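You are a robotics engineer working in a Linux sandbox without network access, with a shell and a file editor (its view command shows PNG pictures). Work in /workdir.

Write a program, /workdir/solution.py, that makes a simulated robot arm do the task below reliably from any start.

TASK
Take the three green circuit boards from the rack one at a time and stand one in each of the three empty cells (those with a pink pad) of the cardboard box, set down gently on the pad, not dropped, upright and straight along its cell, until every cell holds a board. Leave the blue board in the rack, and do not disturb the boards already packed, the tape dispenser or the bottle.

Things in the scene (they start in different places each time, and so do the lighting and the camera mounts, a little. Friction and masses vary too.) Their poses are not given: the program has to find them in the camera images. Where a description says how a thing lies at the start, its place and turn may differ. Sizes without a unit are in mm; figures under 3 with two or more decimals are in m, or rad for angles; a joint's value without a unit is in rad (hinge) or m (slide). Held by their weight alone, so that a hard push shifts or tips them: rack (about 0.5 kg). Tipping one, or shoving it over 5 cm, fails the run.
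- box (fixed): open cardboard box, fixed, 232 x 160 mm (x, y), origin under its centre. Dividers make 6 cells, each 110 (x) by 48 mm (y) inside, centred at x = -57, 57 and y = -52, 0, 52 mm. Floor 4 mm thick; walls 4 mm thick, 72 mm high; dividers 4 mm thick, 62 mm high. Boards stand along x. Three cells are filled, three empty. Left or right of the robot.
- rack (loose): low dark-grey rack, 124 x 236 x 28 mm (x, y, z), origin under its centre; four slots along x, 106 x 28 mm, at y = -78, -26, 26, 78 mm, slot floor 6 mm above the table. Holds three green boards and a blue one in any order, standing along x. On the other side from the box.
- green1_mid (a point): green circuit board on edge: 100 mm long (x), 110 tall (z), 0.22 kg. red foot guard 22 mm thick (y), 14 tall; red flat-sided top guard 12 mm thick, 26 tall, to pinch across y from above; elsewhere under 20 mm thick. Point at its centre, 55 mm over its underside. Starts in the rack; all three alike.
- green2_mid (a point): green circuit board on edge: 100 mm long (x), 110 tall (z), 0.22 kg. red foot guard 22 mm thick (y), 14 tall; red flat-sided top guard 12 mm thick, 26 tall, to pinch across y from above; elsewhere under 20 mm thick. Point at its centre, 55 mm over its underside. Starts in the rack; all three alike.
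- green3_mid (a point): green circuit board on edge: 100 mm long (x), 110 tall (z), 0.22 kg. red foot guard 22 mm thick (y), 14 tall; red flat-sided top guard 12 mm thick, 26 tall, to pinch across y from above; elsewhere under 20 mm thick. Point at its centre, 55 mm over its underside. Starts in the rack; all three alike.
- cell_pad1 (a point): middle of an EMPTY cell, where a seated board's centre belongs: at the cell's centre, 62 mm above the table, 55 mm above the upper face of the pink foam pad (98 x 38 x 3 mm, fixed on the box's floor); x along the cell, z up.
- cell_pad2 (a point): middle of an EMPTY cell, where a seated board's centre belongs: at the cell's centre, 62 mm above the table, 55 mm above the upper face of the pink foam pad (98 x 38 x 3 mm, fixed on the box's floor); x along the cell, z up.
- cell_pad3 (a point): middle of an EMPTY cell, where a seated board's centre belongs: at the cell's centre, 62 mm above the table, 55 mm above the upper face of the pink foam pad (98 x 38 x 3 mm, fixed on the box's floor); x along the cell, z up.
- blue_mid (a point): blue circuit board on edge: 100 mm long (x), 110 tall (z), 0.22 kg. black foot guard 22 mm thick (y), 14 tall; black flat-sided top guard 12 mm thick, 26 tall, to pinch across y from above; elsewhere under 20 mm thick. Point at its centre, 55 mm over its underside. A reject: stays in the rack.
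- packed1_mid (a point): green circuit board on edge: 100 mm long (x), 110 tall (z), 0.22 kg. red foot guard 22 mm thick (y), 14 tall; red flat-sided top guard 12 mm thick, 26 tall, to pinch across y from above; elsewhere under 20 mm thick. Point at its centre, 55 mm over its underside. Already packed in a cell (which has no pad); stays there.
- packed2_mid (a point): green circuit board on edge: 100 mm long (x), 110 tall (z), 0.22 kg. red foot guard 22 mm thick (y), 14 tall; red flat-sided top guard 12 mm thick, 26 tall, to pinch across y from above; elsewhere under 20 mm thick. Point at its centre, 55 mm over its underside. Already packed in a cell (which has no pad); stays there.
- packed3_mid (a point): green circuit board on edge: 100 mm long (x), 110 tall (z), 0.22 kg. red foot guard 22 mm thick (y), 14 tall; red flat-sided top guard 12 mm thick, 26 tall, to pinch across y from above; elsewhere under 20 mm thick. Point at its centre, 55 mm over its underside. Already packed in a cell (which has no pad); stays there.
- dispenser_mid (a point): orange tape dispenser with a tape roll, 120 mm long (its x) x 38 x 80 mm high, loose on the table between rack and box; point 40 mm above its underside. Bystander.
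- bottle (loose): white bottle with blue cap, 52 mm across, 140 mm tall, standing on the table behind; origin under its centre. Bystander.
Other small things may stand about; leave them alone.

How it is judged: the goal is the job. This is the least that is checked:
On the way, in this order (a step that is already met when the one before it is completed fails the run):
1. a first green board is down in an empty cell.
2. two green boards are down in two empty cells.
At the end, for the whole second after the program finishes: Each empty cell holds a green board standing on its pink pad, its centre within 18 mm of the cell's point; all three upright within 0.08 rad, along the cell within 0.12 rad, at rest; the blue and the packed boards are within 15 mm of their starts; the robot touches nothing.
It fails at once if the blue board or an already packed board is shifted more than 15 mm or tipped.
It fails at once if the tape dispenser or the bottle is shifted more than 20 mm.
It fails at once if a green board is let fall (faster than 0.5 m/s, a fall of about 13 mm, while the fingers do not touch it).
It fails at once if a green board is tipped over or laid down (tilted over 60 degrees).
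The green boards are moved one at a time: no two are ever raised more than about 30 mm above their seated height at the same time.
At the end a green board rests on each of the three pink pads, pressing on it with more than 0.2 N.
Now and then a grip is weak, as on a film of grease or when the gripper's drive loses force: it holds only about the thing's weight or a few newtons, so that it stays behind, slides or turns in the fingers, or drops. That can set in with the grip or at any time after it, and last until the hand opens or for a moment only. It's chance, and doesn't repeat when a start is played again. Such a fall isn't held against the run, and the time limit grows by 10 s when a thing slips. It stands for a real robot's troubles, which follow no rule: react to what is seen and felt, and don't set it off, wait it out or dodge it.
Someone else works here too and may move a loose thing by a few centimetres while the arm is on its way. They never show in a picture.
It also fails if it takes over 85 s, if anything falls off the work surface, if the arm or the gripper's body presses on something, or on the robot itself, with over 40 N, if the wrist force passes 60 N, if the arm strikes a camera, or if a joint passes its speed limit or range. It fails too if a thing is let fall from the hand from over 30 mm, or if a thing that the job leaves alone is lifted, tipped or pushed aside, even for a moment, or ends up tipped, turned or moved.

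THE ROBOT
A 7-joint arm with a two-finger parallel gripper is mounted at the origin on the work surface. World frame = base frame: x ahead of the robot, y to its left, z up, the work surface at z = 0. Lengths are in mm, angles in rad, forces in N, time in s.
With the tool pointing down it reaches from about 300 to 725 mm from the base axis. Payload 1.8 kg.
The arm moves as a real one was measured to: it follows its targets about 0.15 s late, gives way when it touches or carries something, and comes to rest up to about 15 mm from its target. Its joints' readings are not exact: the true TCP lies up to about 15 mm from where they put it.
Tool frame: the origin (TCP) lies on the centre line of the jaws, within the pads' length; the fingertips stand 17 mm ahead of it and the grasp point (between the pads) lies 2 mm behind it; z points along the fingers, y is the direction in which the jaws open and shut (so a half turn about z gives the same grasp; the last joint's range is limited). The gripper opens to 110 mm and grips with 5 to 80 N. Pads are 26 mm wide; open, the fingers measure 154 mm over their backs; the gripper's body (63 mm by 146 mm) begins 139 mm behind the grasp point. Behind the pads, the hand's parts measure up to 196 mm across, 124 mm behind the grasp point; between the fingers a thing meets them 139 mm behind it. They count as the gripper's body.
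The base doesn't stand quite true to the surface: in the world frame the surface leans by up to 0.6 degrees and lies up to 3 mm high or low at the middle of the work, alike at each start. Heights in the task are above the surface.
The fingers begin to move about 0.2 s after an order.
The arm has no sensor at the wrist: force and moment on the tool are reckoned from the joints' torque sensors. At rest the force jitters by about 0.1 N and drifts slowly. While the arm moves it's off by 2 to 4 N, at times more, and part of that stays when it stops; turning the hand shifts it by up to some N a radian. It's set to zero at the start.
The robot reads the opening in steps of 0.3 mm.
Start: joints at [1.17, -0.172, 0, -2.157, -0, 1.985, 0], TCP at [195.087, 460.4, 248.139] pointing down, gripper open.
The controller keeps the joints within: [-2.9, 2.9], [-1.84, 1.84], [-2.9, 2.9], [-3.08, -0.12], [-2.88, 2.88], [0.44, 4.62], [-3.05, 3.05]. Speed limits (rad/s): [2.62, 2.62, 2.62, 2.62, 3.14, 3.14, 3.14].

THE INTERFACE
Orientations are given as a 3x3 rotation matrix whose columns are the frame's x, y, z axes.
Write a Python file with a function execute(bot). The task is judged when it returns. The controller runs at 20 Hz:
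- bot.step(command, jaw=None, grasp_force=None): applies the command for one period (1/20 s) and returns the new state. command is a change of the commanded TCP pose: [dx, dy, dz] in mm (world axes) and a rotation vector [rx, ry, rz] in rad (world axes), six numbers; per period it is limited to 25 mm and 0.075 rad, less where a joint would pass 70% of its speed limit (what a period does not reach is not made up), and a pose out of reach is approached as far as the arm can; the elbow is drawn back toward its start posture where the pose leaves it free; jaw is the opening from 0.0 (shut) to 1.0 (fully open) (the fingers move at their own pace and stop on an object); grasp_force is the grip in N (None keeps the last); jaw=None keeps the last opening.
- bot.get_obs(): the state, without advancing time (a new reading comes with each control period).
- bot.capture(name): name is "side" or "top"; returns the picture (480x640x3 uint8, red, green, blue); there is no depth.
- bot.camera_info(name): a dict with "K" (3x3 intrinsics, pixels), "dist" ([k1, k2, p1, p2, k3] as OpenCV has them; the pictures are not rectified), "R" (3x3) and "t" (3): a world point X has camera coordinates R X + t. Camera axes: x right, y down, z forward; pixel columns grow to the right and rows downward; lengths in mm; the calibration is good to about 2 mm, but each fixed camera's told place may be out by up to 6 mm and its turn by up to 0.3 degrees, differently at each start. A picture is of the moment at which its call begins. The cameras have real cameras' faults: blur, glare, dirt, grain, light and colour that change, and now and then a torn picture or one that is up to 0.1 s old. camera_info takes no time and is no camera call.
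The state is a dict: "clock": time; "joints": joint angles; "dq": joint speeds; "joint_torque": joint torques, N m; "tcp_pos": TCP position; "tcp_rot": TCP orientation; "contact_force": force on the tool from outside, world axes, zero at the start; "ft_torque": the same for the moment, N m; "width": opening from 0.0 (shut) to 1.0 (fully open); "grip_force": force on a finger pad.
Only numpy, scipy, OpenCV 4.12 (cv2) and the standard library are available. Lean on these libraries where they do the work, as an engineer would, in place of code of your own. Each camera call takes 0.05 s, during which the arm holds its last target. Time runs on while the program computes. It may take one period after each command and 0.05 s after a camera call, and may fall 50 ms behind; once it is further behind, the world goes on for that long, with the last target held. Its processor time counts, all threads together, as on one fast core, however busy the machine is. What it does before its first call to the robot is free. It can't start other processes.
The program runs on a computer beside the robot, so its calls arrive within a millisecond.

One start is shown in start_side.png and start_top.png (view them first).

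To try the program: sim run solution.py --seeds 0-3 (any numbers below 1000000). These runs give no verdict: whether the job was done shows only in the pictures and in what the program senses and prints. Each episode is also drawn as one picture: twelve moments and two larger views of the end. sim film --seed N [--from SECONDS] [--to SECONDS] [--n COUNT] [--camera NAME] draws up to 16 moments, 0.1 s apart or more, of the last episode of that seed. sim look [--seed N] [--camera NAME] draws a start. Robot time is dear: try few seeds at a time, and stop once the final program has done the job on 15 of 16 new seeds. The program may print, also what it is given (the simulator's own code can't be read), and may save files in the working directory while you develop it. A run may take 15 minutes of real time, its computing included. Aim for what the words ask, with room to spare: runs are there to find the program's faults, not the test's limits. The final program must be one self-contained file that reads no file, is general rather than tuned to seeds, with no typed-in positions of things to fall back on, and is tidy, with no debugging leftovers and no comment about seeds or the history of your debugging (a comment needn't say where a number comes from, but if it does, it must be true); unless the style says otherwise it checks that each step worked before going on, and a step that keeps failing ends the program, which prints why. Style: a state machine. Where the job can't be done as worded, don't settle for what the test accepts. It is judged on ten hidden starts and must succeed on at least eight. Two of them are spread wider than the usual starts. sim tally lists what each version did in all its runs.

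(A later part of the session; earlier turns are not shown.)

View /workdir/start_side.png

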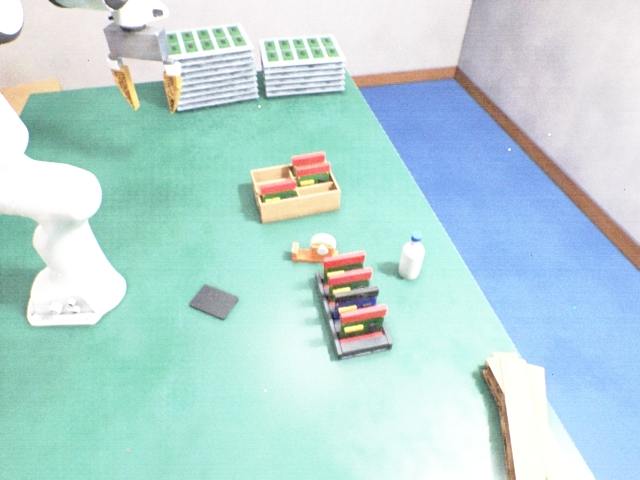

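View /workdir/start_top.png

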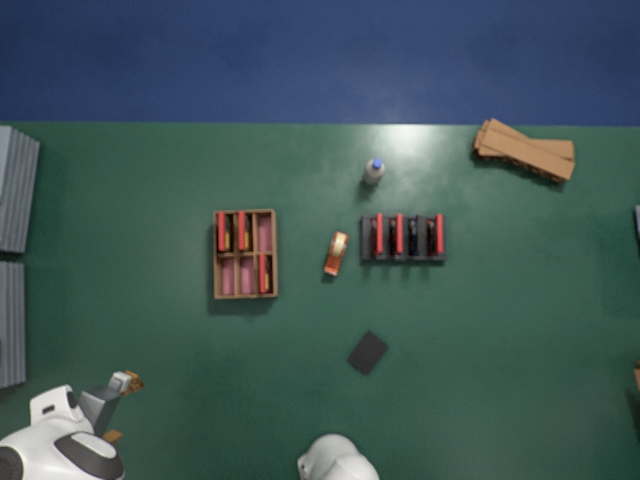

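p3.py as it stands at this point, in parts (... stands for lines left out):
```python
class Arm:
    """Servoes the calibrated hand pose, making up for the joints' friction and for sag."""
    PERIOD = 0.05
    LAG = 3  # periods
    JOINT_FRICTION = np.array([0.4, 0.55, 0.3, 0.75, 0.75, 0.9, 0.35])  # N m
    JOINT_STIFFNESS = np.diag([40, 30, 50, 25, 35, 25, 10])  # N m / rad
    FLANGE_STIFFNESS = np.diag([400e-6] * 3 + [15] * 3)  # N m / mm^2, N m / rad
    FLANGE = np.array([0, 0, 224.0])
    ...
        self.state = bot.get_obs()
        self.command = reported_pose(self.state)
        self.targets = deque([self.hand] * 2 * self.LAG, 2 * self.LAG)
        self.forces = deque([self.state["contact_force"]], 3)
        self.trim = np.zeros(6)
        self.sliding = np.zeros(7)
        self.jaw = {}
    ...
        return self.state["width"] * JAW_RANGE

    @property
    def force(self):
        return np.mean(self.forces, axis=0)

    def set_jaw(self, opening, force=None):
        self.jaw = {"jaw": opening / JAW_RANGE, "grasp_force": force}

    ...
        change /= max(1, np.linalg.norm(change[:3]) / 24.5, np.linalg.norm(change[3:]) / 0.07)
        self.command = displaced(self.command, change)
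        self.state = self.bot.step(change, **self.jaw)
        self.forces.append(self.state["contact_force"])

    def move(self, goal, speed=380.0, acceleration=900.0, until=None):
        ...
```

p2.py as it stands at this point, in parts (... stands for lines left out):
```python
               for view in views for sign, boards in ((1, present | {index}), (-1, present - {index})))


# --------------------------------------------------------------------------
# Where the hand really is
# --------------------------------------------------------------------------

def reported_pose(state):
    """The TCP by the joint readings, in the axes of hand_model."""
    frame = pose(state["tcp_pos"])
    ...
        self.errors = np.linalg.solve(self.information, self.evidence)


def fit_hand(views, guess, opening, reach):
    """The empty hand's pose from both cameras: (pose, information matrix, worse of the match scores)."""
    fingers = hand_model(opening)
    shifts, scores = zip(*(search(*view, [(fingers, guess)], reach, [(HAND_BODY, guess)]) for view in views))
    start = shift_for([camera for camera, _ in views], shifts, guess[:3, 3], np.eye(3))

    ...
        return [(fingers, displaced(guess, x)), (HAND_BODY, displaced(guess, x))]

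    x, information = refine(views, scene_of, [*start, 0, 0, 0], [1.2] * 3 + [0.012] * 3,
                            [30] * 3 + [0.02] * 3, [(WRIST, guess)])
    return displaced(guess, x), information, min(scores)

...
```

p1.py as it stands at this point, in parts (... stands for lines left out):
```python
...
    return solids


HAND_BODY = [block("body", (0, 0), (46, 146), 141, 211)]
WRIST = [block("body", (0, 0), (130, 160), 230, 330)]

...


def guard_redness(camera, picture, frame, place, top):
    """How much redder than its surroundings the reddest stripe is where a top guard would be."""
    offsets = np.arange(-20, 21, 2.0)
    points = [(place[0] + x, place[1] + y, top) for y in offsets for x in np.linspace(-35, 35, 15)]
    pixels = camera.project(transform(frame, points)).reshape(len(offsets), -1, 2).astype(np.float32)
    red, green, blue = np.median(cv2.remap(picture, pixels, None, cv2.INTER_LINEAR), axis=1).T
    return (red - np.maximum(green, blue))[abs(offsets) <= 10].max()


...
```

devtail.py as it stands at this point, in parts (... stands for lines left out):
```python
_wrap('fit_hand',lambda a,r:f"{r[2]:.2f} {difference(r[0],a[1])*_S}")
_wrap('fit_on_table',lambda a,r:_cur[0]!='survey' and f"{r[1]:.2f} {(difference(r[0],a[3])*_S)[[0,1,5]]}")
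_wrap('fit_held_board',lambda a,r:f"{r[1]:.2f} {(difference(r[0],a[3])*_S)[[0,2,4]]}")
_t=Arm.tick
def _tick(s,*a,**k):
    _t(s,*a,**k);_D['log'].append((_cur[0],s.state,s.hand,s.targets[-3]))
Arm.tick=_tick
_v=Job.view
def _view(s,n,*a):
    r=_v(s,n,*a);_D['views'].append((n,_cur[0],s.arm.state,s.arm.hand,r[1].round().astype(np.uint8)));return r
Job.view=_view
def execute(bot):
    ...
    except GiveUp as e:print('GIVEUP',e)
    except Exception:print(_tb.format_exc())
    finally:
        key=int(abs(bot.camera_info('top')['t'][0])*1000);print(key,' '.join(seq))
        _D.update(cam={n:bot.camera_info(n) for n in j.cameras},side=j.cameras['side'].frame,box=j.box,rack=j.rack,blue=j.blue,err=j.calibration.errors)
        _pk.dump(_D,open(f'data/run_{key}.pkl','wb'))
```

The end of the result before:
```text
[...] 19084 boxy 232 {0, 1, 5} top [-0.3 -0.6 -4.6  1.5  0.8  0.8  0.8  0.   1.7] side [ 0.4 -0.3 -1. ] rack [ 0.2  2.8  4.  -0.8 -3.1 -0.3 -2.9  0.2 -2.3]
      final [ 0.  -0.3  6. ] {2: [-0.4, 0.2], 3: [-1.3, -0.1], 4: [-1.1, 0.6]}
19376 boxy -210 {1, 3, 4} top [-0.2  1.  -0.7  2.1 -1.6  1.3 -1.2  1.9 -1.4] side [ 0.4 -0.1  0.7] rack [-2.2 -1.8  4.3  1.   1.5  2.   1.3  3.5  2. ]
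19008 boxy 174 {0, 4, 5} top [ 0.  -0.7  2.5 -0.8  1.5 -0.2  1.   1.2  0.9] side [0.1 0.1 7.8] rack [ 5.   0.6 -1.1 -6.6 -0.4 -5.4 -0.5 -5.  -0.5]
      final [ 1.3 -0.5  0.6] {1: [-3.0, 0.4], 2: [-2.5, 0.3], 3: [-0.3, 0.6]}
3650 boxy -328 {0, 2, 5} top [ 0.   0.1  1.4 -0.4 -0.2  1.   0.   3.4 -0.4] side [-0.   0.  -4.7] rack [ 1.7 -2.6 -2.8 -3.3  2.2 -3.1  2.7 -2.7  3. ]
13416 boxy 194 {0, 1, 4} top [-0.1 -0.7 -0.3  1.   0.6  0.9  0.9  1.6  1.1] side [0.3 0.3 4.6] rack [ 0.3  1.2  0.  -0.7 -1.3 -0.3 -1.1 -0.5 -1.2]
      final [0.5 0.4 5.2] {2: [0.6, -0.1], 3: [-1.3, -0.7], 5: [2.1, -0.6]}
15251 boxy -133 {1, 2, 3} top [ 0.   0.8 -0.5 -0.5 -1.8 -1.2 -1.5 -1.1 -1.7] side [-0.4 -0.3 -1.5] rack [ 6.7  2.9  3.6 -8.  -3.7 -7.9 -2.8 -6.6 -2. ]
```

```bash
cd /workdir; cat > foot.py <<'E'
from t1 import *
np.set_printoptions(precision=1,suppress=True,linewidth=200)
for k in sys.argv[1:]:
    D=pickle.load(open(f'data/run_{k}.pkl','rb'));B=np.linalg.inv(D['box'])
    for n,i,r in D['calls']:
        if n=='fit_held_board' and D['views'][i-1][1]=='align':
            t0=D['views'][i-1][2]['clock'];L=[]
            for l in D['log']:
                if l[1]['clock']>t0:
                    if l[0] not in('insert','align','seat'):break
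                    L.append((B@l[2]@r[0])[:3,3])
            if not L:continue
            L=np.array(L);c=np.argmin(np.linalg.norm(L[-1,:2]-CELLS,axis=1));L[:,:2]-=CELLS[c]
            pre=[l for l in D['log'] if l[1]['clock']<t0][-1]
            print(k,c,'moved',difference(D['views'][i-1][3],pre[2])[:3],*[L[np.argmin(abs(L[:,2]-z))] for z in(100,80,72,62,0)])
E
python3 foot.py 33863 1769 19084 19376 19008 3650 13416 15251; sim film --seed 4 --from 46.6 --to 48 --n 4 --camera side;  sim film --seed 6 --from 19.2 --to 20.2 --n 4 --camera side
```

```text
33863 5 moved [ 0.9 -2.4 -0.4] [  0.7  -4.4 102.1] [-0.5  2.3 79.9] [-2.3 -2.4 71.6] [-1.6 -3.4 61.8] [ 0.1 -0.1  7.5]
33863 4 moved [ 0.4 -1.2 -0.3] [-0.4 -0.7 97. ] [ 1.9 -0.  80.1] [-2.8 -2.1 70.8] [-2.5 -2.7 60.8] [-0.4 -0.3  6. ]
33863 0 moved [ 0.3 -1.7 -0. ] [-1.4 -0.4 97.7] [ 2.3 -1.  80.5] [-2.5 -1.9 70.7] [-2.1 -1.7 60.4] [-0.4 -1.3  7.8]
1769 5 moved [-1.9 -1.2  0.5] [-1.2  4.3 97.7] [ 1.7 -1.5 80.1] [-2.3  0.  71.1] [-2.1  0.4 60.8] [ 1.1 -0.1 10.2]
1769 4 moved [-1.3 -0.2  0.5] [-0.5  3.9 97.7] [ 1.5 -2.7 79.7] [-2.4  0.3 70.8] [-1.9  0.9 60.5] [ 0.7 -0.1  8.9]
1769 3 moved [ 0.4  1.1 -0.5] [-1.   1.7 97.7] [-1.5  2.  80. ] [-3.   1.3 72.1] [-3.   0.9 62.7] [0.4 0.2 7.7]
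19084 2 moved [-1.3  0.2  0.5] [-1.3 -1.6 98.2] [ 1.   1.3 79.9] [-1.2 -1.9 72.3] [-1.6 -1.8 63.4] [ 0.2 -0.1  8.1]
19084 4 moved [ 0.1 -0.3 -0.2] [-0.9 -2.2 97.6] [ 1.5  0.8 79.9] [-2.7  0.3 72.3] [-2.3  0.  60.7] [-0.2 -0.1 10.8]
19084 3 moved [ 0.2 -1.   0.2] [-1.4 -0.6 97.6] [ 1.9 -0.3 80. ] [-1.8 -2.1 72.3] [-1.9 -1.8 63.4] [ 0.3 -1.3  7.9]
19376 2 moved [0.6 0.8 0.4] [-1.4  0.8 98.6] [ 1.7  0.4 80.1] [-2.6 -0.  72.1] [-2.3 -0.3 60.8] [ 0.3 -0.   5.9]
19376 5 moved [ 0.1  0.4 -0.1] [-1.4  1.6 97.1] [ 1.3 -1.5 80. ] [-2.6 -1.2 71.8] [-2.7 -0.7 63.2] [0.7 0.7 6.7]
19376 0 moved [-0.5  0.9  0.1] [-1.9 -0.2 97.7] [ 1.8 -0.1 80.1] [-2.3  0.5 72.1] [ 7.4  0.1 62.2] [ 7.4  0.1 62.2]
19008 2 moved [ 0.2 -0.5 -0.2] [-1.3  0.1 97.1] [ 2.2  0.3 79.7] [-1.3 -3.2 71.9] [-1.2 -2.9 63.2] [ 0.4 -0.6  8.6]
19008 1 moved [-0.2 -0.8  0.4] [-1.5  0.7 99.2] [ 1.   1.5 80. ] [-0.5 -0.1 73. ] [-1.4 -0.5 61.7] [ 0.2 -0.4  7.2]
19008 3 moved [-0.3 -1.6 -0.1] [-0.2 -3.1 98.7] [ 1.  -0.8 80. ] [-2.3  0.1 72.1] [-2.5 -0.6 63.3] [ 0.7 -0.9  7.9]
3650 1 moved [-1.8  1.1 -0.2] [-1.8 -1.4 98.2] [ 1.8 -0.8 79.7] [-2.6  2.3 71.7] [-0.3  2.1 69.4] [-0.3  2.1 69.4]
13416 2 moved [ 1.9 -3.4  0.8] [-0.7 -2.  97.5] [ 0.4  1.9 80. ] [-2.4 -1.3 71.9] [-2.1 -1.5 60.7] [ 0.3 -0.7  8.8]
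13416 5 moved [ 1.6 -3.6  1.8] [  1.5  -5.1 101.4] [-1.  -1.9 79.9] [-1.2 -0.3 70.9] [-0.1 -0.5 62.2] [ 0.3 -0.2  6.3]
13416 3 moved [-0.1 -1.7  2. ] [-0.7 -2.3 98.1] [ 1.4 -0.9 80.2] [-2.4 -1.8 70.6] [-1.5 -1.7 62.1] [ 0.7 -0.6  7.3]
15251 5 moved [0.4 1.4 0.3] [-1.9 -0.4 98.2] [-0.8 -0.4 79.8] [-2.4  0.6 72.1] [-2.2  0.5 60.7] [ 1.3 -0.4  5.4]
15251 4 moved [-1.8  1.1  0.1] [-2.  -0.3 98.2] [-0.7 -0.4 79.9] [-2.3  0.9 72.1] [-2.2  0.5 60.7] [ 1.1 -0.1 55.9]
picture: /workdir/pics/part_0_4.png
picture: /workdir/pics/part_1_6.png
```

```bash
cd /workdir; python3 - <<'E'
s=open('p3.py').read()
s=s[:s.index("    def move(")]+'''    def move(self, goal, speed=400.0, acceleration=900.0, until=None, final_speed=0.0):
        """Go straight to goal; False if the condition until broke the move off."""
        start = self.target
        twist = difference(goal, start)
        length = max(np.linalg.norm(twist[:3]), self.TURN_RADIUS * np.linalg.norm(twist[3:]), 1e-6)
        done, pace = 0.0, np.linalg.norm(start[:3, 3] - self.targets[-2][:3, 3]) / self.PERIOD
        while length - done > final_speed * self.PERIOD:
            braking = np.sqrt(final_speed ** 2 + 1.3 * acceleration * (length - done))
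            pace = min(speed, pace + acceleration * self.PERIOD, braking)
            done = min(length, done + pace * self.PERIOD)
            self.tick(displaced(start, twist * done / length))
            if until and until():
                self.tick(self.target, servo=False)
                return False
        return True

    def settle(self, tolerance, timeout, until=None):
        """Servo the hand onto its target; False if the condition until broke that off."""
        calm = 0
        for _ in range(round(timeout / self.PERIOD)):
            self.tick(self.target)
            if until and until():
                return False
            error = difference(self.target, self.hand) / self.UNIT / (1, 1, 2, 1.5, 1.5, 2)
            calm = calm + 1 if np.abs(error).max() < tolerance else 0
            if calm == 3:
                break
        return True

    def come_to_rest(self, timeout=1.0):
        positions = deque([np.array(self.state["tcp_pos"])], 4)
        for _ in range(round(timeout / self.PERIOD)):
            self.tick(self.target, servo=False)
            positions.append(np.array(self.state["tcp_pos"]))
            if len(positions) == positions.maxlen and np.ptp(positions, axis=0).max() < 0.5:
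                break

    def wait(self, duration):
        for _ in range(round(duration / self.PERIOD)):
            self.tick(self.target, servo=False)
'''
s=s.replace("    LAG = 3  # periods\n","    LAG = 3  # periods\n    TURN_RADIUS = 320.0  # a turn counts as travel on this radius\n")
s=s.replace('''        self.forces = deque([self.state["contact_force"]], 3)
''','''        self.wrenches = deque([np.zeros(6)], 4)
''').replace('''    def force(self):
        return np.mean(self.forces, axis=0)''','''    def wrench(self):
        """Smoothed force and moment on the hand, in N and N mm."""
        return np.mean(self.wrenches, axis=0)''').replace('self.forces.append(self.state["contact_force"])','self.wrenches.append(np.r_[self.state["contact_force"], np.multiply(self.state["ft_torque"], 1000)])')
s=s.replace('''    def set_jaw(''','''    def pressing(self, limit):
        """A condition that holds once the hand is pushed up by limit more than now."""
        unloaded = self.wrench[2]
        return lambda: self.state["contact_force"][2] - unloaded > limit

    def set_jaw(''')
open('p3.py','w').write(s)

s=open('p2.py').read()
s=s.replace("def fit_hand(views, guess, opening, reach):","def fit_hand(views, guess, opening, behind):").replace("[(fingers, guess)], reach,","[(fingers, guess)], 14,").replace("[0.02] * 3, [(WRIST, guess)])","[0.04] * 3, [(WRIST, guess)], behind)")
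s=s.replace('''

# --------------------------------------------------------------------------
# Where the hand''','''

def find_stray_board(top, side, known):
    """Pose of the red top guard's board that is no part of the known scene, and the score of the match."""
    camera, picture = top
    other_guards = [([s for s in solids if s.faces[0][2][0] == "guard"], frame) for solids, frame in known]
    other_guards = [entry for entry in other_guards if entry[0]]
    explained = np.zeros(picture.shape[:2], np.uint8)
    for pixels, _ in camera.polygons(other_guards):
        cv2.fillConvexPoly(explained, np.rint(pixels).astype(np.int32), 1)
    red = redness(picture)
    red = (red - 0.5 * np.percentile(red[explained > 0], 80)).clip(0) * (cv2.dilate(explained, None) == 0)
    _, level = PlanView(camera, BOARD_HEIGHT).best_match(red, [[(0, 0, 100, 14, 1)]])

    # The side camera tells how far along the top camera's line of sight the guard is.
    sight = camera.frame[:3, 3] - transform(level, (0, 0, BOARD_HEIGHT))
    guess = max((pose(sight / sight[2] * height) @ level for height in range(-95, 90, 5)),
                key=lambda frame: search(*side, [(TOP_GUARD, frame)], 1, other_guards)[1])

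    def placed(x):
        return guess @ pose(x[:3]) @ pose((0, 0, BOARD_HEIGHT), x[3:]) @ pose((0, 0, -BOARD_HEIGHT))

    x, _ = refine([top, side], lambda x: [(TOP_GUARD, placed(x))], np.zeros(6), [1.5] * 3 + [0.06, 0.03, 0.03],
                  [20] * 3 + [0.3] * 3, behind=known)
    return placed(x), min(search(*view, [(TOP_GUARD, placed(x))], 1, other_guards)[1] for view in (top, side))


# --------------------------------------------------------------------------
# Where the hand''')
open('p2.py','w').write(s)
s=open('p1.py').read()
s=s.replace("HAND_BODY = [","TOP_GUARD = board_model()[2:]\nHAND_BODY = [")
s=s.replace('''    """How much redder than its surroundings the reddest stripe is where a top guard would be."""
    offsets = np.arange(-20, 21, 2.0)''','''    """How red the reddest stripe is where a top guard would be."""
    offsets = np.arange(-10, 11, 2.0)''').replace("[abs(offsets) <= 10].max()",".max()")
open('p1.py','w').write(s)
s=open('devtail.py').read()
s=s.replace("s.arm.state,s.arm.hand,r[1]","s.pictured,s.calibration.hand(s.pictured),r[1]").replace("_t=Arm.tick","""_wrap('find_stray_board',lambda a,r:f"{r[1]:.2f} {difference(r[0],np.eye(4))*_S}")
_EV=[]
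_wrap('board_evidence',lambda a,r:_EV.append(round(r*100)))
_t=Arm.tick""").replace("print(key,' '.join(seq))","print('KEY',key,' '.join(q for q in seq if q[:4] not in('carr','alig','lift')),_EV)")
open('devtail.py','w').write(s)
E
cat > p4.py <<'E'


# --------------------------------------------------------------------------
# The job
# --------------------------------------------------------------------------

class GiveUp(Exception):
    pass


class Job:
    """The state machine: each state is a method that returns the next state, or None when done.

    survey -> calibrate -> (approach -> reach -> grip -> lift -> carry -> align -> insert -> seat -> release)
    for each board -> inspect.  A step that fails leads through back_out or withdraw to a new look.
    """
    GRASP_HEIGHT = BOARD_HEIGHT - 32 + FINGERTIP  # of the TCP over the board's underside
    HOVER = 58.0  # over the grasp
    CARRY_HEIGHT = 158.0  # of the board's underside, which clears the bottle
    APPROACH_OPENING = 35.0
    RELEASE_OPENING = 30.0
    GRIP_FORCE = 60.0
    GOOD_MATCH = 0.4
    FAIR_MATCH = 0.3
    MAX_RETRIES = 4
    # Hand poses in which both cameras see the fingers.
    SHOWINGS = [pose((500, 260, 230), (-0.4, 0, 0)) @ pose(rotvec=(0, 0, 1.3)),
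                pose((580, -200, 220), (-0.7, 0, 0)) @ pose(rotvec=(0, 0, 1.3)),
                pose((540, 0, 220), (0, -0.65, 0))]

    def __init__(self, bot):
        self.bot = bot
        self.cameras = {name: Camera(bot.camera_info(name)) for name in ("top", "side")}
        self.calibration = Calibration()
        self.arm = Arm(bot, self.calibration)
        self.pictured = None  # the robot's state in the latest view
        self.box = self.rack = None  # poses
        self.packed, self.placed = set(), set()  # cells filled at the start, and since
        self.greens, self.blue = set(), None  # slots of the rack
        self.slot = self.cell = None  # where the board in work comes from and goes to
        self.stray = None  # its pose, if it was last seen in neither
        self.in_hand = None  # its pose in the hand
        self.nudge = 0.0  # correction along the cell, learnt by touch
        self.retries = Counter()

    def run(self):
        state = self.survey
        while state:
            state = state()

    def retry(self, state, reason):
        self.retries[reason] += 1
        if self.retries[reason] > self.MAX_RETRIES:
            raise GiveUp(f"time after time, {reason}")
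        print(f"{self.arm.state['clock']:.1f} s: {reason}")
        return state

    def view(self, name, frames=3):
        """A camera and the mean of several of its pictures, each pixel's extremes left out."""
        states, pictures = zip(*((self.bot.get_obs(), self.bot.capture(name)) for _ in range(frames)))
        self.pictured, stack = states[frames // 2], np.array(pictures)
        return self.cameras[name], (stack.sum(0, np.float32) - stack.min(0) - stack.max(0)) / (frames - 2)

    @property
    def filled(self):
        return self.packed | self.placed

    @property
    def empty(self):
        return set(range(len(CELLS))) - self.filled

    def rack_model(self, greens):
        return rack_model(greens, self.blue)

    def known_scene(self):
        things = [(self.rack_model(self.greens), self.rack), (box_model(self.filled), self.box)]
        eye = self.cameras["side"].frame[:3, 3]
        return sorted(things, key=lambda thing: -np.linalg.norm(thing[1][:3, 3] - eye))

    def pictured_hand(self):
        return hand_scene(self.calibration.hand(self.pictured), self.arm.opening)

    def lost(self):
        return self.arm.opening < GUARD_THICKNESS / 2

    def weak(self):
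        return self.lost() or self.arm.state["grip_force"] < self.GRIP_FORCE / 3

    def over_board(self, height):
        """The hand pose this far over the grasp of the board in work."""
        board = self.rack @ pose((*SLOTS[self.slot], SLOT_FLOOR)) if self.stray is None else self.stray
        return board @ pose((0, 0, self.GRASP_HEIGHT + height))

    def over_cell(self, height):
        """The hand pose that has the held board upright over its cell, its underside at this height."""
        x, y = CELLS[self.cell]
        return self.box @ pose((x + self.nudge, y, height)) @ np.linalg.inv(self.in_hand)

    # States

    def survey(self):
        """Find the box, the rack and what they hold, and bring the two cameras to agree."""
        top, side = views = [self.view("top", 5), self.view("side", 5)]
        box, filled = find_box(*top)
        box, box_score = fit_on_table(*top, box_model(filled), box, 4)
        rack, (self.greens, self.blue) = find_rack(*top, box, [({0, 1, 2, 3} - {i}, i) for i in range(4)])
        rack, rack_score = fit_on_table(*top, self.rack_model(self.greens), rack, 4)
        side_box, side_box_score = fit_on_table(*side, box_model(filled), box, 10)
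        side_rack, side_rack_score = fit_on_table(*side, self.rack_model(self.greens), rack, 10)
        if min(box_score, rack_score, side_box_score, side_rack_score) < self.GOOD_MATCH:
            return self.retry(self.survey, "the box and the rack are not both recognised")

        marks = [(x, y, 70) for x in (-40, 40) for y in (-40, 40)]
        side[0].align(np.vstack([transform(frame, marks) for frame in (box, rack)]),
                      side[0].project([transform(frame, marks) for frame in (side_box, side_rack)]))
        evidence = [board_evidence(views, box_model, box, filled, i) for i in range(len(CELLS))]
        self.packed = set(np.argsort(evidence)[3:].tolist())
        self.box, self.rack = box, rack
        return self.calibrate

    def calibrate(self):
        """Show the hand to the cameras."""
        sightings = 0
        for showing in self.SHOWINGS:
            self.arm.move(showing)
            self.arm.come_to_rest(0.8)
            views = [self.view("top"), self.view("side")]
            seen, information, score = fit_hand(views, self.calibration.hand(self.pictured), self.arm.opening,
                                                self.known_scene())
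            if score > self.FAIR_MATCH:
                self.calibration.add(self.pictured, seen, information)
                sightings += 1
        if sightings < 2:
            return self.retry(self.calibrate, "the hand is not recognised")
        return self.approach

    def approach(self):
        """Hover over the next board and see that the rack is still in its place."""
        if self.stray is None:
            self.slot = min(self.greens)
        self.arm.set_jaw(self.APPROACH_OPENING)
        self.arm.move(self.over_board(self.HOVER))
        self.arm.settle(2.0, 1.0)
        if self.stray is None:
            rack, score = fit_on_table(*self.view("side"), self.rack_model(self.greens), self.rack, 30,
                                       self.pictured_hand())
            place = (*SLOTS[self.slot], 0)
            if score < self.GOOD_MATCH or np.linalg.norm(transform(rack, place) - transform(self.rack, place)) > 6:
                return self.retry(self.inspect, "the rack is not where it was")
        return self.reach

    def reach(self):
        blocked = self.arm.pressing(5.0)
        if not (self.arm.move(self.over_board(0), 70, 200, blocked) and self.arm.settle(1.2, 0.5, blocked)):
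            return self.retry(self.withdraw, "the fingers met something on the way down")
        return self.grip

    def grip(self):
        self.arm.set_jaw(0, self.GRIP_FORCE)
        self.arm.wait(0.55)
        if self.lost() or self.arm.opening > 1.5 * GUARD_THICKNESS:
            return self.retry(self.withdraw, "the fingers did not close on the top guard")
        if self.weak():
            return self.retry(self.regrip, "the grip is weak")
        self.in_hand, self.nudge = pose((0, 0, -self.GRASP_HEIGHT)), 0.0
        return self.lift

    def regrip(self):
        """Stand the board back where it was and let go of it."""
        blocked = self.arm.pressing(7.0)
        if not self.arm.move(self.over_board(0), 50, 300, blocked):
            return self.withdraw
        self.arm.settle(1.2, 0.3, blocked)
        self.arm.set_jaw(self.APPROACH_OPENING)
        self.arm.wait(0.45)
        return self.grip

    def lift(self):
        if not self.arm.move(self.over_board(25), 60, 150, self.weak, final_speed=60):
            return self.retry(self.regrip, "the grip gave way")
        if not self.arm.move(raised(self.over_board(25), self.CARRY_HEIGHT - 30), 220, 500, self.lost):
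            return self.retry(self.withdraw, "the board slipped out on the way up")
        self.greens.discard(self.slot)
        return self.carry

    def carry(self):
        self.cell = max(self.empty, key=lambda i: CELLS[i][1])
        if self.arm.move(self.over_cell(self.CARRY_HEIGHT), 400, 700, self.lost):
            self.arm.settle(2.5, 0.6, self.lost)
        return self.align

    def align(self):
        """See how the board sits in the fingers."""
        self.arm.come_to_rest()
        side = self.view("side")
        if self.lost():
            return self.retry(self.withdraw, "the board slipped out on the way to its cell")
        in_hand, score = fit_held_board(*side, self.calibration.hand(self.pictured), self.in_hand,
                                        self.known_scene())
        if score < self.FAIR_MATCH:
            return self.retry(self.align, "the held board is not recognised")
        self.in_hand = in_hand
        return self.insert

    def insert(self):
        """Lower the board without a halt, which would upset the arm's aim, until it touches."""
        arm = self.arm
        for height, speed, final_speed, force in [(130, 65, 65, 6.0), (95, 65, 45, 5.0),
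                                                  (PAD_TOP + 9, 45, 15, 4.0), (PAD_TOP - 16, 15, 0, 3.5)]:
            unloaded, touching = arm.wrench, arm.pressing(force)
            if not arm.move(self.over_cell(height), speed, 200, lambda: touching() or self.lost(), final_speed):
                break
        else:
            return self.retry(self.back_out, "the board did not meet the pad")
        arm.wait(0.2)
        if self.lost():
            return self.retry(self.withdraw, "the board slipped out over its cell")
        if (arm.hand @ self.in_hand)[2, 3] > 45:
            force, moment = (arm.wrench - unloaded).reshape(2, 3) @ self.box[:3, :3]
            self.nudge += 3.5 * np.sign(moment[1] + self.GRASP_HEIGHT * force[0])
            return self.retry(self.back_out, "the board caught on the cell's rim")
        return self.seat

    def seat(self):
        """A board that stops early has either slid down in the fingers onto the pad, or is stuck above it."""
        felt = self.arm.hand @ self.in_hand
        if felt[2, 3] > PAD_TOP + 7:
            side = self.view("side")
            stuck, seated = (search(*side, [(TOP_GUARD, frame)], 1, self.pictured_hand())[1]
                             for frame in (felt, raised(felt, PAD_TOP - felt[2, 3])))
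            if stuck > seated:
                return self.retry(self.back_out, "the board stuck above the pad")
        return self.release

    def back_out(self):
        height = (self.arm.target @ self.in_hand)[2, 3]
        self.arm.move(raised(self.arm.target, self.CARRY_HEIGHT - height), 150, 300, self.lost)
        return self.align

    def release(self):
        self.arm.set_jaw(self.RELEASE_OPENING)
        self.arm.wait(0.45)
        if self.arm.opening < self.RELEASE_OPENING - 6:
            return self.retry(self.release, "the fingers did not open")
        self.arm.move(raised(self.arm.target, self.HOVER + 15), 120, 300)
        if board_evidence([self.view("side")], box_model, self.box, self.filled, self.cell,
                          self.pictured_hand()) < 0:
            return self.retry(self.inspect, "the board does not show in its cell")
        self.placed.add(self.cell)
        self.stray = None
        return self.approach if self.greens else self.inspect

    def withdraw(self):
        self.arm.set_jaw(self.APPROACH_OPENING)
        self.arm.wait(0.4)
        self.arm.move(raised(self.arm.target, max(0, 200 - self.arm.target[2, 3])), 150, 400)
        return self.inspect

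    def inspect(self):
        """With the arm out of the way, find the rack anew and account for all three boards."""
        self.arm.move(pose((290, np.copysign(280, self.arm.hand[1, 3]), 280)))
        self.arm.wait(0.2)
        top, side = views = [self.view("top", 4), self.view("side", 4)]
        solids = self.rack_model(self.greens)
        turned = max((self.rack @ pose(rotvec=(0, 0, yaw)) for yaw in np.linspace(-0.36, 0.36, 7)),
                     key=lambda frame: search(*top, [(solids, frame)], 30)[1])
        rack, score = fit_on_table(*top, solids, turned, 30)
        if self.empty:
            if score < self.FAIR_MATCH:
                return self.retry(self.inspect, "the rack is not recognised")
            self.rack = rack
            self.greens.discard(self.slot)
            if board_evidence(views, self.rack_model, rack, self.greens, self.slot) > 0.15:
                self.greens.add(self.slot)
        self.placed = {i for i in self.placed if board_evidence(views, box_model, self.box, self.filled, i) > 0.02}

        self.stray = None
        if len(self.greens) < len(self.empty):
            board, score = find_stray_board(top, side, self.known_scene())
            guard = np.linalg.inv(self.box) @ board @ pose((0, 0, BOARD_HEIGHT))
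            if score < self.GOOD_MATCH or guard[2, 3] < 90:
                return self.retry(self.inspect, "a board is not found standing anywhere")
            for i in self.empty:
                error = difference(guard, pose((*CELLS[i], PAD_TOP + BOARD_HEIGHT)))
                if np.all(np.abs(error) < (9, 14, 6, 0.25, 0.1, 0.08)):
                    self.placed.add(i)
                    break
            else:
                self.stray = board
        if self.stray is not None or self.greens and self.empty:
            return self.approach
        return self.retry(self.inspect, "a cell is still empty") if self.empty else None


def execute(bot):
    try:
        Job(bot).run()
        print("Done: every cell holds a board.")
    except GiveUp as reason:
        print(f"Stopped: {reason}.")
E
sh mk.sh; sim run dev.py --seeds 6-11 | tee out.txt; K=$(awk '/KEY/{print $2}' out.txt); export OPENBLAS_NUM_THREADS=1; python3 foot.py $K; python3 fin.py $K | grep final; python3 grip.py $K; python3 sight.py $K
```

View /workdir/a.png

```text
seed 6: ran (54.64 s, 2.09 s of it while the program computed)
  peaks (forces smoothed over 0.04 s; joint_speed as a share of its limit): {'wrist_N': 5.29, 'joint_speed': 0.62}
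  printed:
        fit_hand 0.75 [-10.4   5.7  -7.5  -6.4  29.4   9.3]
        fit_hand 0.62 [  1.9  -3.3   3.5   1.9 -10.2   0.3]
        fit_hand 0.61 [  0.7  -2.    2.4   5.6 -12.1   5.5]
        cal [  1.9   5.9   1.4   4.9  25.5  -4.  -17.1  -3.2  -3.   -1.4  -8.5  -1.    2.6] box [ 515.  -327.8] rack [624.2 150.7]
        fit_on_table 0.78 [  1.    0.4 -15.6]
        fit_held_board 0.71 [  1.5  -0.  -40.6]
        fit_on_table 0.74 [ 0.2  0.4 -3.9]
        fit_held_board 0.69 [  1.5   0.1 -23.8]
        fit_on_table 0.74 [ 0.6  0.5 -2.3]
        fit_held_board 0.63 [  2.    1.3 -43.8]
        fit_on_table 0.57 [-2.5 -0.4 -5. ]
    DONE
    KEY 3650 surv0.0 cali1.8 appr9.7 reac11.3 grip12.6 inse17.1 seat20.8 rele20.8 appr22.4 reac25.3 grip26.8 inse31.4 seat35.4 rele35.4 appr37.0 reac39.4 grip40.8 inse45.7 seat49.6 rele49.6 insp51.2 [17, -11, 15, -12, -13, 15, 7, 5, 3, 10, 8, 8]
seed 7: ran (52.73 s, 2.23 s of it while the program computed)
  peaks (forces smoothed over 0.04 s; joint_speed as a share of its limit): {'wrist_N': 3.86, 'joint_speed': 0.52}
  printed:
        fit_hand 0.69 [-7.6  7.2 -6.5 16.  10.6 10.1]
        fit_hand 0.56 [ 0.9 -1.8  2.7 -8.1 19.5  5.4]
        fit_hand 0.30 [  0.9  -3.    1.9   4.5 -10.3   2.9]
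        cal [  1.5   5.    2.5   3.5  24.3   3.7 -18.6  -2.5  -3.2  -1.2  -5.1  -0.6   2.4] box [577.4 194.4] rack [461.1 -68.4]
        fit_on_table 0.80 [ 1.   0.2 -2.9]
        fit_held_board 0.83 [-1.3  1.4 -2. ]
        fit_on_table 0.78 [0.3 0.2 0.4]
        fit_held_board 0.78 [-4.  -0.3 12.9]
        fit_on_table 0.76 [0.3 0.4 1.7]
        fit_held_board 0.63 [-3.8  2.6 14.2]
        fit_on_table 0.69 [ 1.  -3.5 -3.6]
    DONE
    KEY 13416 surv0.0 cali1.7 appr9.9 reac11.5 grip12.9 inse17.2 seat21.2 rele21.2 appr22.8 reac24.8 grip26.2 inse30.5 seat34.6 rele34.6 appr36.2 reac38.4 grip39.7 inse43.6 seat47.5 rele47.5 insp49.1 [19, 12, -22, -17, 16, -22, 6, 3, 9, 12, 13, 10]
seed 8: ran (53.65 s, 2.35 s of it while the program computed)
  peaks (forces smoothed over 0.04 s; joint_speed as a share of its limit): {'wrist_N': 3.58, 'joint_speed': 0.45}
  printed:
        fit_hand 0.75 [-5.9  4.5 -6.3  3.4 33.3  9.9]
        fit_hand 0.65 [  1.   -3.5   3.4 -22.4  -7.1  -8. ]
        fit_hand 0.31 [-1.3 -1.8  2.6  6.5 -1.7  1.6]
        cal [  0.4   8.6   1.4   7.9  18.5  -7.4 -13.5  -2.3  -2.1  -1.4  -6.1   4.8   1.3] box [ 470.6 -133.3] rack [538.6 268.2]
        fit_on_table 0.74 [-0.1 -0.7 10.1]
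        fit_held_board 0.74 [  1.1   1.8 -21.6]
        fit_on_table 0.75 [ 1.1 -0.   9. ]
        fit_held_board 0.75 [  2.2   2.2 -22.2]
        fit_on_table 0.71 [ 1.3 -0.4 11.2]
        fit_held_board 0.66 [  6.6  -0.6 -19.6]
        fit_on_table 0.59 [-3.3  0.8  8.6]
    DONE
    KEY 15251 surv0.0 cali1.8 appr9.7 reac11.4 grip12.7 inse16.8 seat20.8 rele20.8 appr22.4 reac24.2 grip25.6 inse30.0 seat33.9 rele33.9 appr35.5 reac38.1 grip39.6 inse45.0 seat48.9 rele48.9 insp50.5 [-10, 15, 14, 12, -10, -10, 4, 7, 10, 12, 9, 2]
seed 9: ran (56.24 s, 2.24 s of it while the program computed)
  peaks (forces smoothed over 0.04 s; joint_speed as a share of its limit): {'wrist_N': 5.1, 'joint_speed': 0.48}
  printed:
        fit_hand 0.46 [ 1.9 12.9 -7.7 22.6 36.4  6.7]
        fit_hand 0.61 [ -2.1  -2.4   3.8 -23.5   8.9   2.5]
        fit_hand 0.38 [-0.8 -1.   0.1  5.3 -3.4  3.7]
        cal [ -1.2   6.3   0.6   5.1  25.1   0.2 -23.1   3.4   4.2  -2.1  -6.2   6.2  -2.8] box [574.4 264.3] rack [ 470.2 -316.8]
        fit_on_table 0.73 [  1.   -0.3 -15.1]
        fit_held_board 0.83 [-2.2  5.1 -4.6]
        fit_on_table 0.69 [  0.5  -0.3 -13.1]
        fit_held_board 0.66 [-2.9  4.1  3.7]
        fit_on_table 0.69 [ -0.4   0.5 -10.1]
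        fit_held_board 0.55 [-1.8  1.3 -0.7]
        fit_on_table 0.55 [  0.7  -0.2 -12.6]
    DONE
    KEY 30318 surv0.0 cali1.7 appr9.7 reac12.4 grip13.7 inse18.9 seat22.8 rele22.8 appr24.4 reac27.1 grip28.5 inse33.2 seat37.2 rele37.2 appr38.8 reac41.6 grip42.9 inse47.4 seat51.3 rele51.3 insp52.9 [-12, -16, 15, 17, 10, -22, 4, 11, 11, 12, 10, 11]
seed 10: ran (52.84 s, 2.04 s of it while the program computed)
  peaks (forces smoothed over 0.04 s; joint_speed as a share of its limit): {'wrist_N': 5.18, 'joint_speed': 0.66}
  printed:
        fit_hand 0.75 [-5.2  8.8 -4.4 25.9 39.3 13.7]
        fit_hand 0.51 [-2.6  0.2  2.6 -6.3 -6.6 -8.4]
        fit_hand 0.65 [-2.7 -1.6  2.9  4.   7.1  8.4]
        cal [ -2.4   3.7   2.9  -6.3  29.2   9.7 -19.5  -1.4   0.3   4.4  -3.9   5.7  -1.5] box [ 523.6 -246.3] rack [632.8 143.6]
        fit_on_table 0.72 [ 1.5  1.3 -0.3]
        fit_held_board 0.76 [ -4.5   2.3 -14.6]
        fit_on_table 0.70 [1.  0.8 5.6]
        fit_held_board 0.64 [  0.7   4.  -12.2]
        fit_on_table 0.70 [0.7 0.3 9.3]
        fit_held_board 0.73 [-3.8  4.2 -6.2]
        fit_on_table 0.63 [ -3.6  -3.7 -25.3]
    DONE
    KEY 10895 surv0.0 cali1.7 appr9.4 reac10.9 grip12.3 inse16.6 seat20.4 rele20.4 appr22.0 reac23.9 grip25.3 inse30.0 seat33.9 rele33.9 appr35.5 reac37.9 grip39.2 inse43.9 seat47.8 rele47.8 insp49.4 [-14, 17, 14, -15, 15, -10, 5, 4, 5, 9, 11, 9]
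seed 11: ran (53.61 s, 2.31 s of it while the program computed)
  peaks (forces smoothed over 0.04 s; joint_speed as a share of its limit): {'wrist_N': 5.01, 'joint_speed': 0.47}
  printed:
        fit_hand 0.61 [-12.8   4.1  -2.2  -6.4  11.8   4.4]
        fit_hand 0.56 [ -2.   -2.5   0.  -22.8  14.    1.4]
        fit_hand 0.47 [  2.6  -7.3   5.3   9.8 -14.9  -8.8]
        cal [  0.5   7.3   1.2   6.1  17.1 -10.  -13.8  -7.5   0.1   1.3  -3.2  -1.    0.2] box [ 522.3 -211.9] rack [521.9 249.4]
        fit_on_table 0.76 [ 1.   0.6 -3.6]
        fit_held_board 0.82 [  1.2   6.5 -13.5]
        fit_on_table 0.77 [ 0.9  0.1 -5.2]
        fit_held_board 0.74 [  5.5   7.5 -23.2]
        fit_on_table 0.81 [ 1.1  0.4 -1.3]
        fit_held_board 0.78 [  5.8   6.5 -39.6]
        fit_on_table 0.64 [ 7.2 -4.6 42.4]
    DONE
    KEY 32537 surv0.0 cali1.7 appr10.0 reac11.6 grip13.0 inse17.2 seat21.0 rele21.0 appr22.6 reac24.7 grip26.1 inse30.6 seat34.3 rele34.3 appr35.9 reac38.8 grip40.1 inse44.9 seat48.6 rele48.6 insp50.2 [-10, 8, 6, -11, 8, -10, 4, 9, 5, 9, 9, 5]
seed 6 drawn, picture: /workdir/pics/film_19_6.png
seed 7 drawn, picture: /workdir/pics/film_19_7.png
seed 8 drawn, picture: /workdir/pics/film_19_8.png
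seed 9 drawn, picture: /workdir/pics/film_19_9.png
seed 10 drawn, picture: /workdir/pics/film_19_10.png
seed 11 drawn, picture: /workdir/pics/film_19_11.png
6 run
3650 1 moved [-0. -0. -0.] [ -1.2   0.1 100. ] [-0.6 -0.2 80.9] [-0.7 -0.5 72. ] [-0.6 -0.6 62.8] [ 0.7  0.1 10.1]
3650 4 moved [-0.1 -0.1 -0.1] [  0.8   1.3 100. ] [ 1.   2.6 81. ] [ 1.   2.9 72. ] [ 1.2  3.1 62.8] [ 0.  -0.4  9. ]
3650 3 moved [ 0.   0.  -0.1] [  1.8   0.  100.8] [ 1.2  2.3 79.3] [-0.   1.2 72.7] [ 0.1  1.4 61.2] [ 0.2  0.1 10.9]
13416 2 moved [-0.1  0.3 -0.1] [  1.   -2.2 101.2] [ 1.5 -1.9 79.8] [ 1.2 -1.9 73. ] [ 0.9 -1.4 61.6] [0.1 0.5 7.2]
13416 5 moved [-0.  -0.  -0.1] [  1.7  -1.1 100.1] [-0.2 -1.4 80.9] [-1.8 -2.1 71.3] [-2.1 -2.1 62.9] [0.2 0.2 6.2]
13416 3 moved [-0.1  0.1 -0. ] [-1.  -1.4 99.7] [-0.1 -0.9 80.6] [ 0.1 -0.9 71.6] [ 0.3 -0.9 62.5] [ 0.7 -0.9  8.4]
15251 5 moved [-0.  -0.3  0. ] [-0.2  1.5 98.6] [ 0.   0.4 80. ] [-0.2  0.1 71. ] [-0.3 -0.2 61.9] [ 0.5 -0.1  8.2]
15251 4 moved [ 0. -0.  0.] [-0.8 -0.7 98.6] [-0.4 -0.5 79.9] [-0.4 -0.3 70.9] [-0.3 -0.3 61.8] [0.4 0.  8. ]
15251 0 moved [-0.  0.  0.] [-2.6 -1.9 99.6] [ 1.1  1.9 80.6] [ 0.3  0.9 71.8] [-0.   0.4 62.7] [ 0.1 -0.1  6.7]
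30318 5 moved [ 0.1 -0.2 -0.1] [ 0.9 -4.1 98.9] [ 0.3 -1.9 80.4] [ 0.  -1.6 71.3] [ 0.  -1.1 62. ] [0.4 0.3 8. ]
30318 1 moved [-0.2  0.3 -0. ] [ -0.6  -0.1 100.7] [-0.   0.  79.3] [-0.2 -0.1 72.6] [-0.1 -0.2 61.2] [ 0.8 -0.8  6.8]
30318 0 moved [-0.2  0.4 -0. ] [ -0.6  -0.1 101. ] [-0.   0.1 79.6] [-0.2  0.1 72.9] [-0.2 -0.  61.5] [ 0.7 -0.6  5.9]
10895 5 moved [ 0.   0.1 -0.1] [ 0.4  3.2 98.6] [-0.1  1.  79.8] [-0.2  0.8 73.1] [-0.2  0.2 61.6] [ 0.6  0.1 10.2]
10895 0 moved [-0.  -0.1  0. ] [ -0.7  -0.3 100.6] [-0.1 -0.  79.3] [-0.2 -0.  72.5] [-0.2 -0.  61.2] [ 0.7 -0.1 10. ]
10895 3 moved [-0.  -0.1 -0.1] [ -0.1   1.6 100.6] [-0.1  0.4 79.3] [-0.3  0.2 72.5] [-0.3  0.  61. ] [0.5 0.2 9.6]
32537 5 moved [-0.1 -0.2 -0.1] [-0.5  3.6 99.9] [-0.3  1.7 81. ] [-0.4  1.  72. ] [-0.3  0.5 62.8] [ 0.5 -0.1 12.6]
32537 0 moved [-0.1 -0.3  0.1] [ -0.7  -0.1 100.4] [-0.1 -0.  79.1] [-0.2 -0.  72.4] [-0.2 -0.  61. ] [ 0.8 -0.2 11.9]
32537 3 moved [-0.1 -0.1 -0.2] [-0.1  1.2 99.6] [-0.3  0.4 80.8] [-0.4  0.2 71.8] [-0.3  0.1 62.6] [ 0.3 -0.1 13.2]
      final [-0.1  0.  -5.3] {1: [-1.6, 1.0], 3: [0.8, 2.0], 4: [-0.1, 1.3]}
      final [0.4 0.4 4.1] {2: [-0.8, -0.4], 3: [-0.1, -1.2], 5: [0.6, -0.9]}
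      final [-0.3 -0.1  2.9] {0: [-1.4, -0.5], 4: [2.1, 1.1], 5: [2.2, 2.0]}
      final [ 1.6 -0.5  1.1] {0: [-0.8, 0.4], 1: [-1.0, -0.3], 5: [-1.0, 2.0]}
      final [-0.1  0.1 -0.7] {0: [0.3, 2.0], 3: [2.6, 2.6], 5: [1.9, 1.7]}
      final [-1.4 -0.4 -0.6] {0: [1.4, 1.4], 3: [0.0, 2.8], 5: [1.0, 4.6]}
data/run_3650.pkl 12.92gri z101 w10.9 g18 | 12.97gri z101 w9.7 g60 | 27.07gri z100 w10.9 g19 | 27.12gri z100 w9.7 g60 | 41.07gri z99 w10.9 g18 | 41.12gri z99 w9.7 g60
data/run_13416.pkl 13.18gri z100 w10.9 g18 | 13.23gri z100 w9.7 g60 | 26.48gri z100 w10.9 g18 | 26.53gri z100 w9.7 g60 | 40.03gri z99 w10.9 g18 | 40.08gri z99 w9.7 g60
data/run_15251.pkl 13.02gri z100 w10.9 g18 | 13.07gri z100 w9.7 g60 | 13.22gri z100 w9.2 g51 | 13.27gri z100 w9.7 g37 | 25.87gri z99 w10.9 g18 | 25.92gri z99 w8.9 g60 | 27.72car z253 w9.2 g48 | 27.77car z254 w9.7 g31 | 39.92gri z100 w10.9 g19 | 39.97gri z99 w8.9 g60
data/run_30318.pkl 14.01gri z99 w10.9 g18 | 14.06gri z99 w9.7 g60 | 28.76gri z99 w10.9 g18 | 28.81gri z98 w9.7 g60 | 43.21gri z100 w10.9 g18 | 43.26gri z100 w9.7 g60
data/run_10895.pkl 12.60gri z101 w10.9 g18 | 12.65gri z101 w9.7 g60 | 25.60gri z99 w10.9 g18 | 25.65gri z99 w9.7 g60 | 39.51gri z99 w10.9 g18 | 39.56gri z99 w9.7 g60
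data/run_32537.pkl 13.29gri z100 w10.9 g19 | 13.34gri z100 w9.7 g60 | 13.89lif z103 w9.2 g54 | 13.94lif z104 w9.5 g44 | 26.39gri z99 w10.9 g19 | 26.44gri z99 w8.9 g60 | 40.44gri z100 w10.9 g19 | 40.49gri z100 w8.9 g60
```

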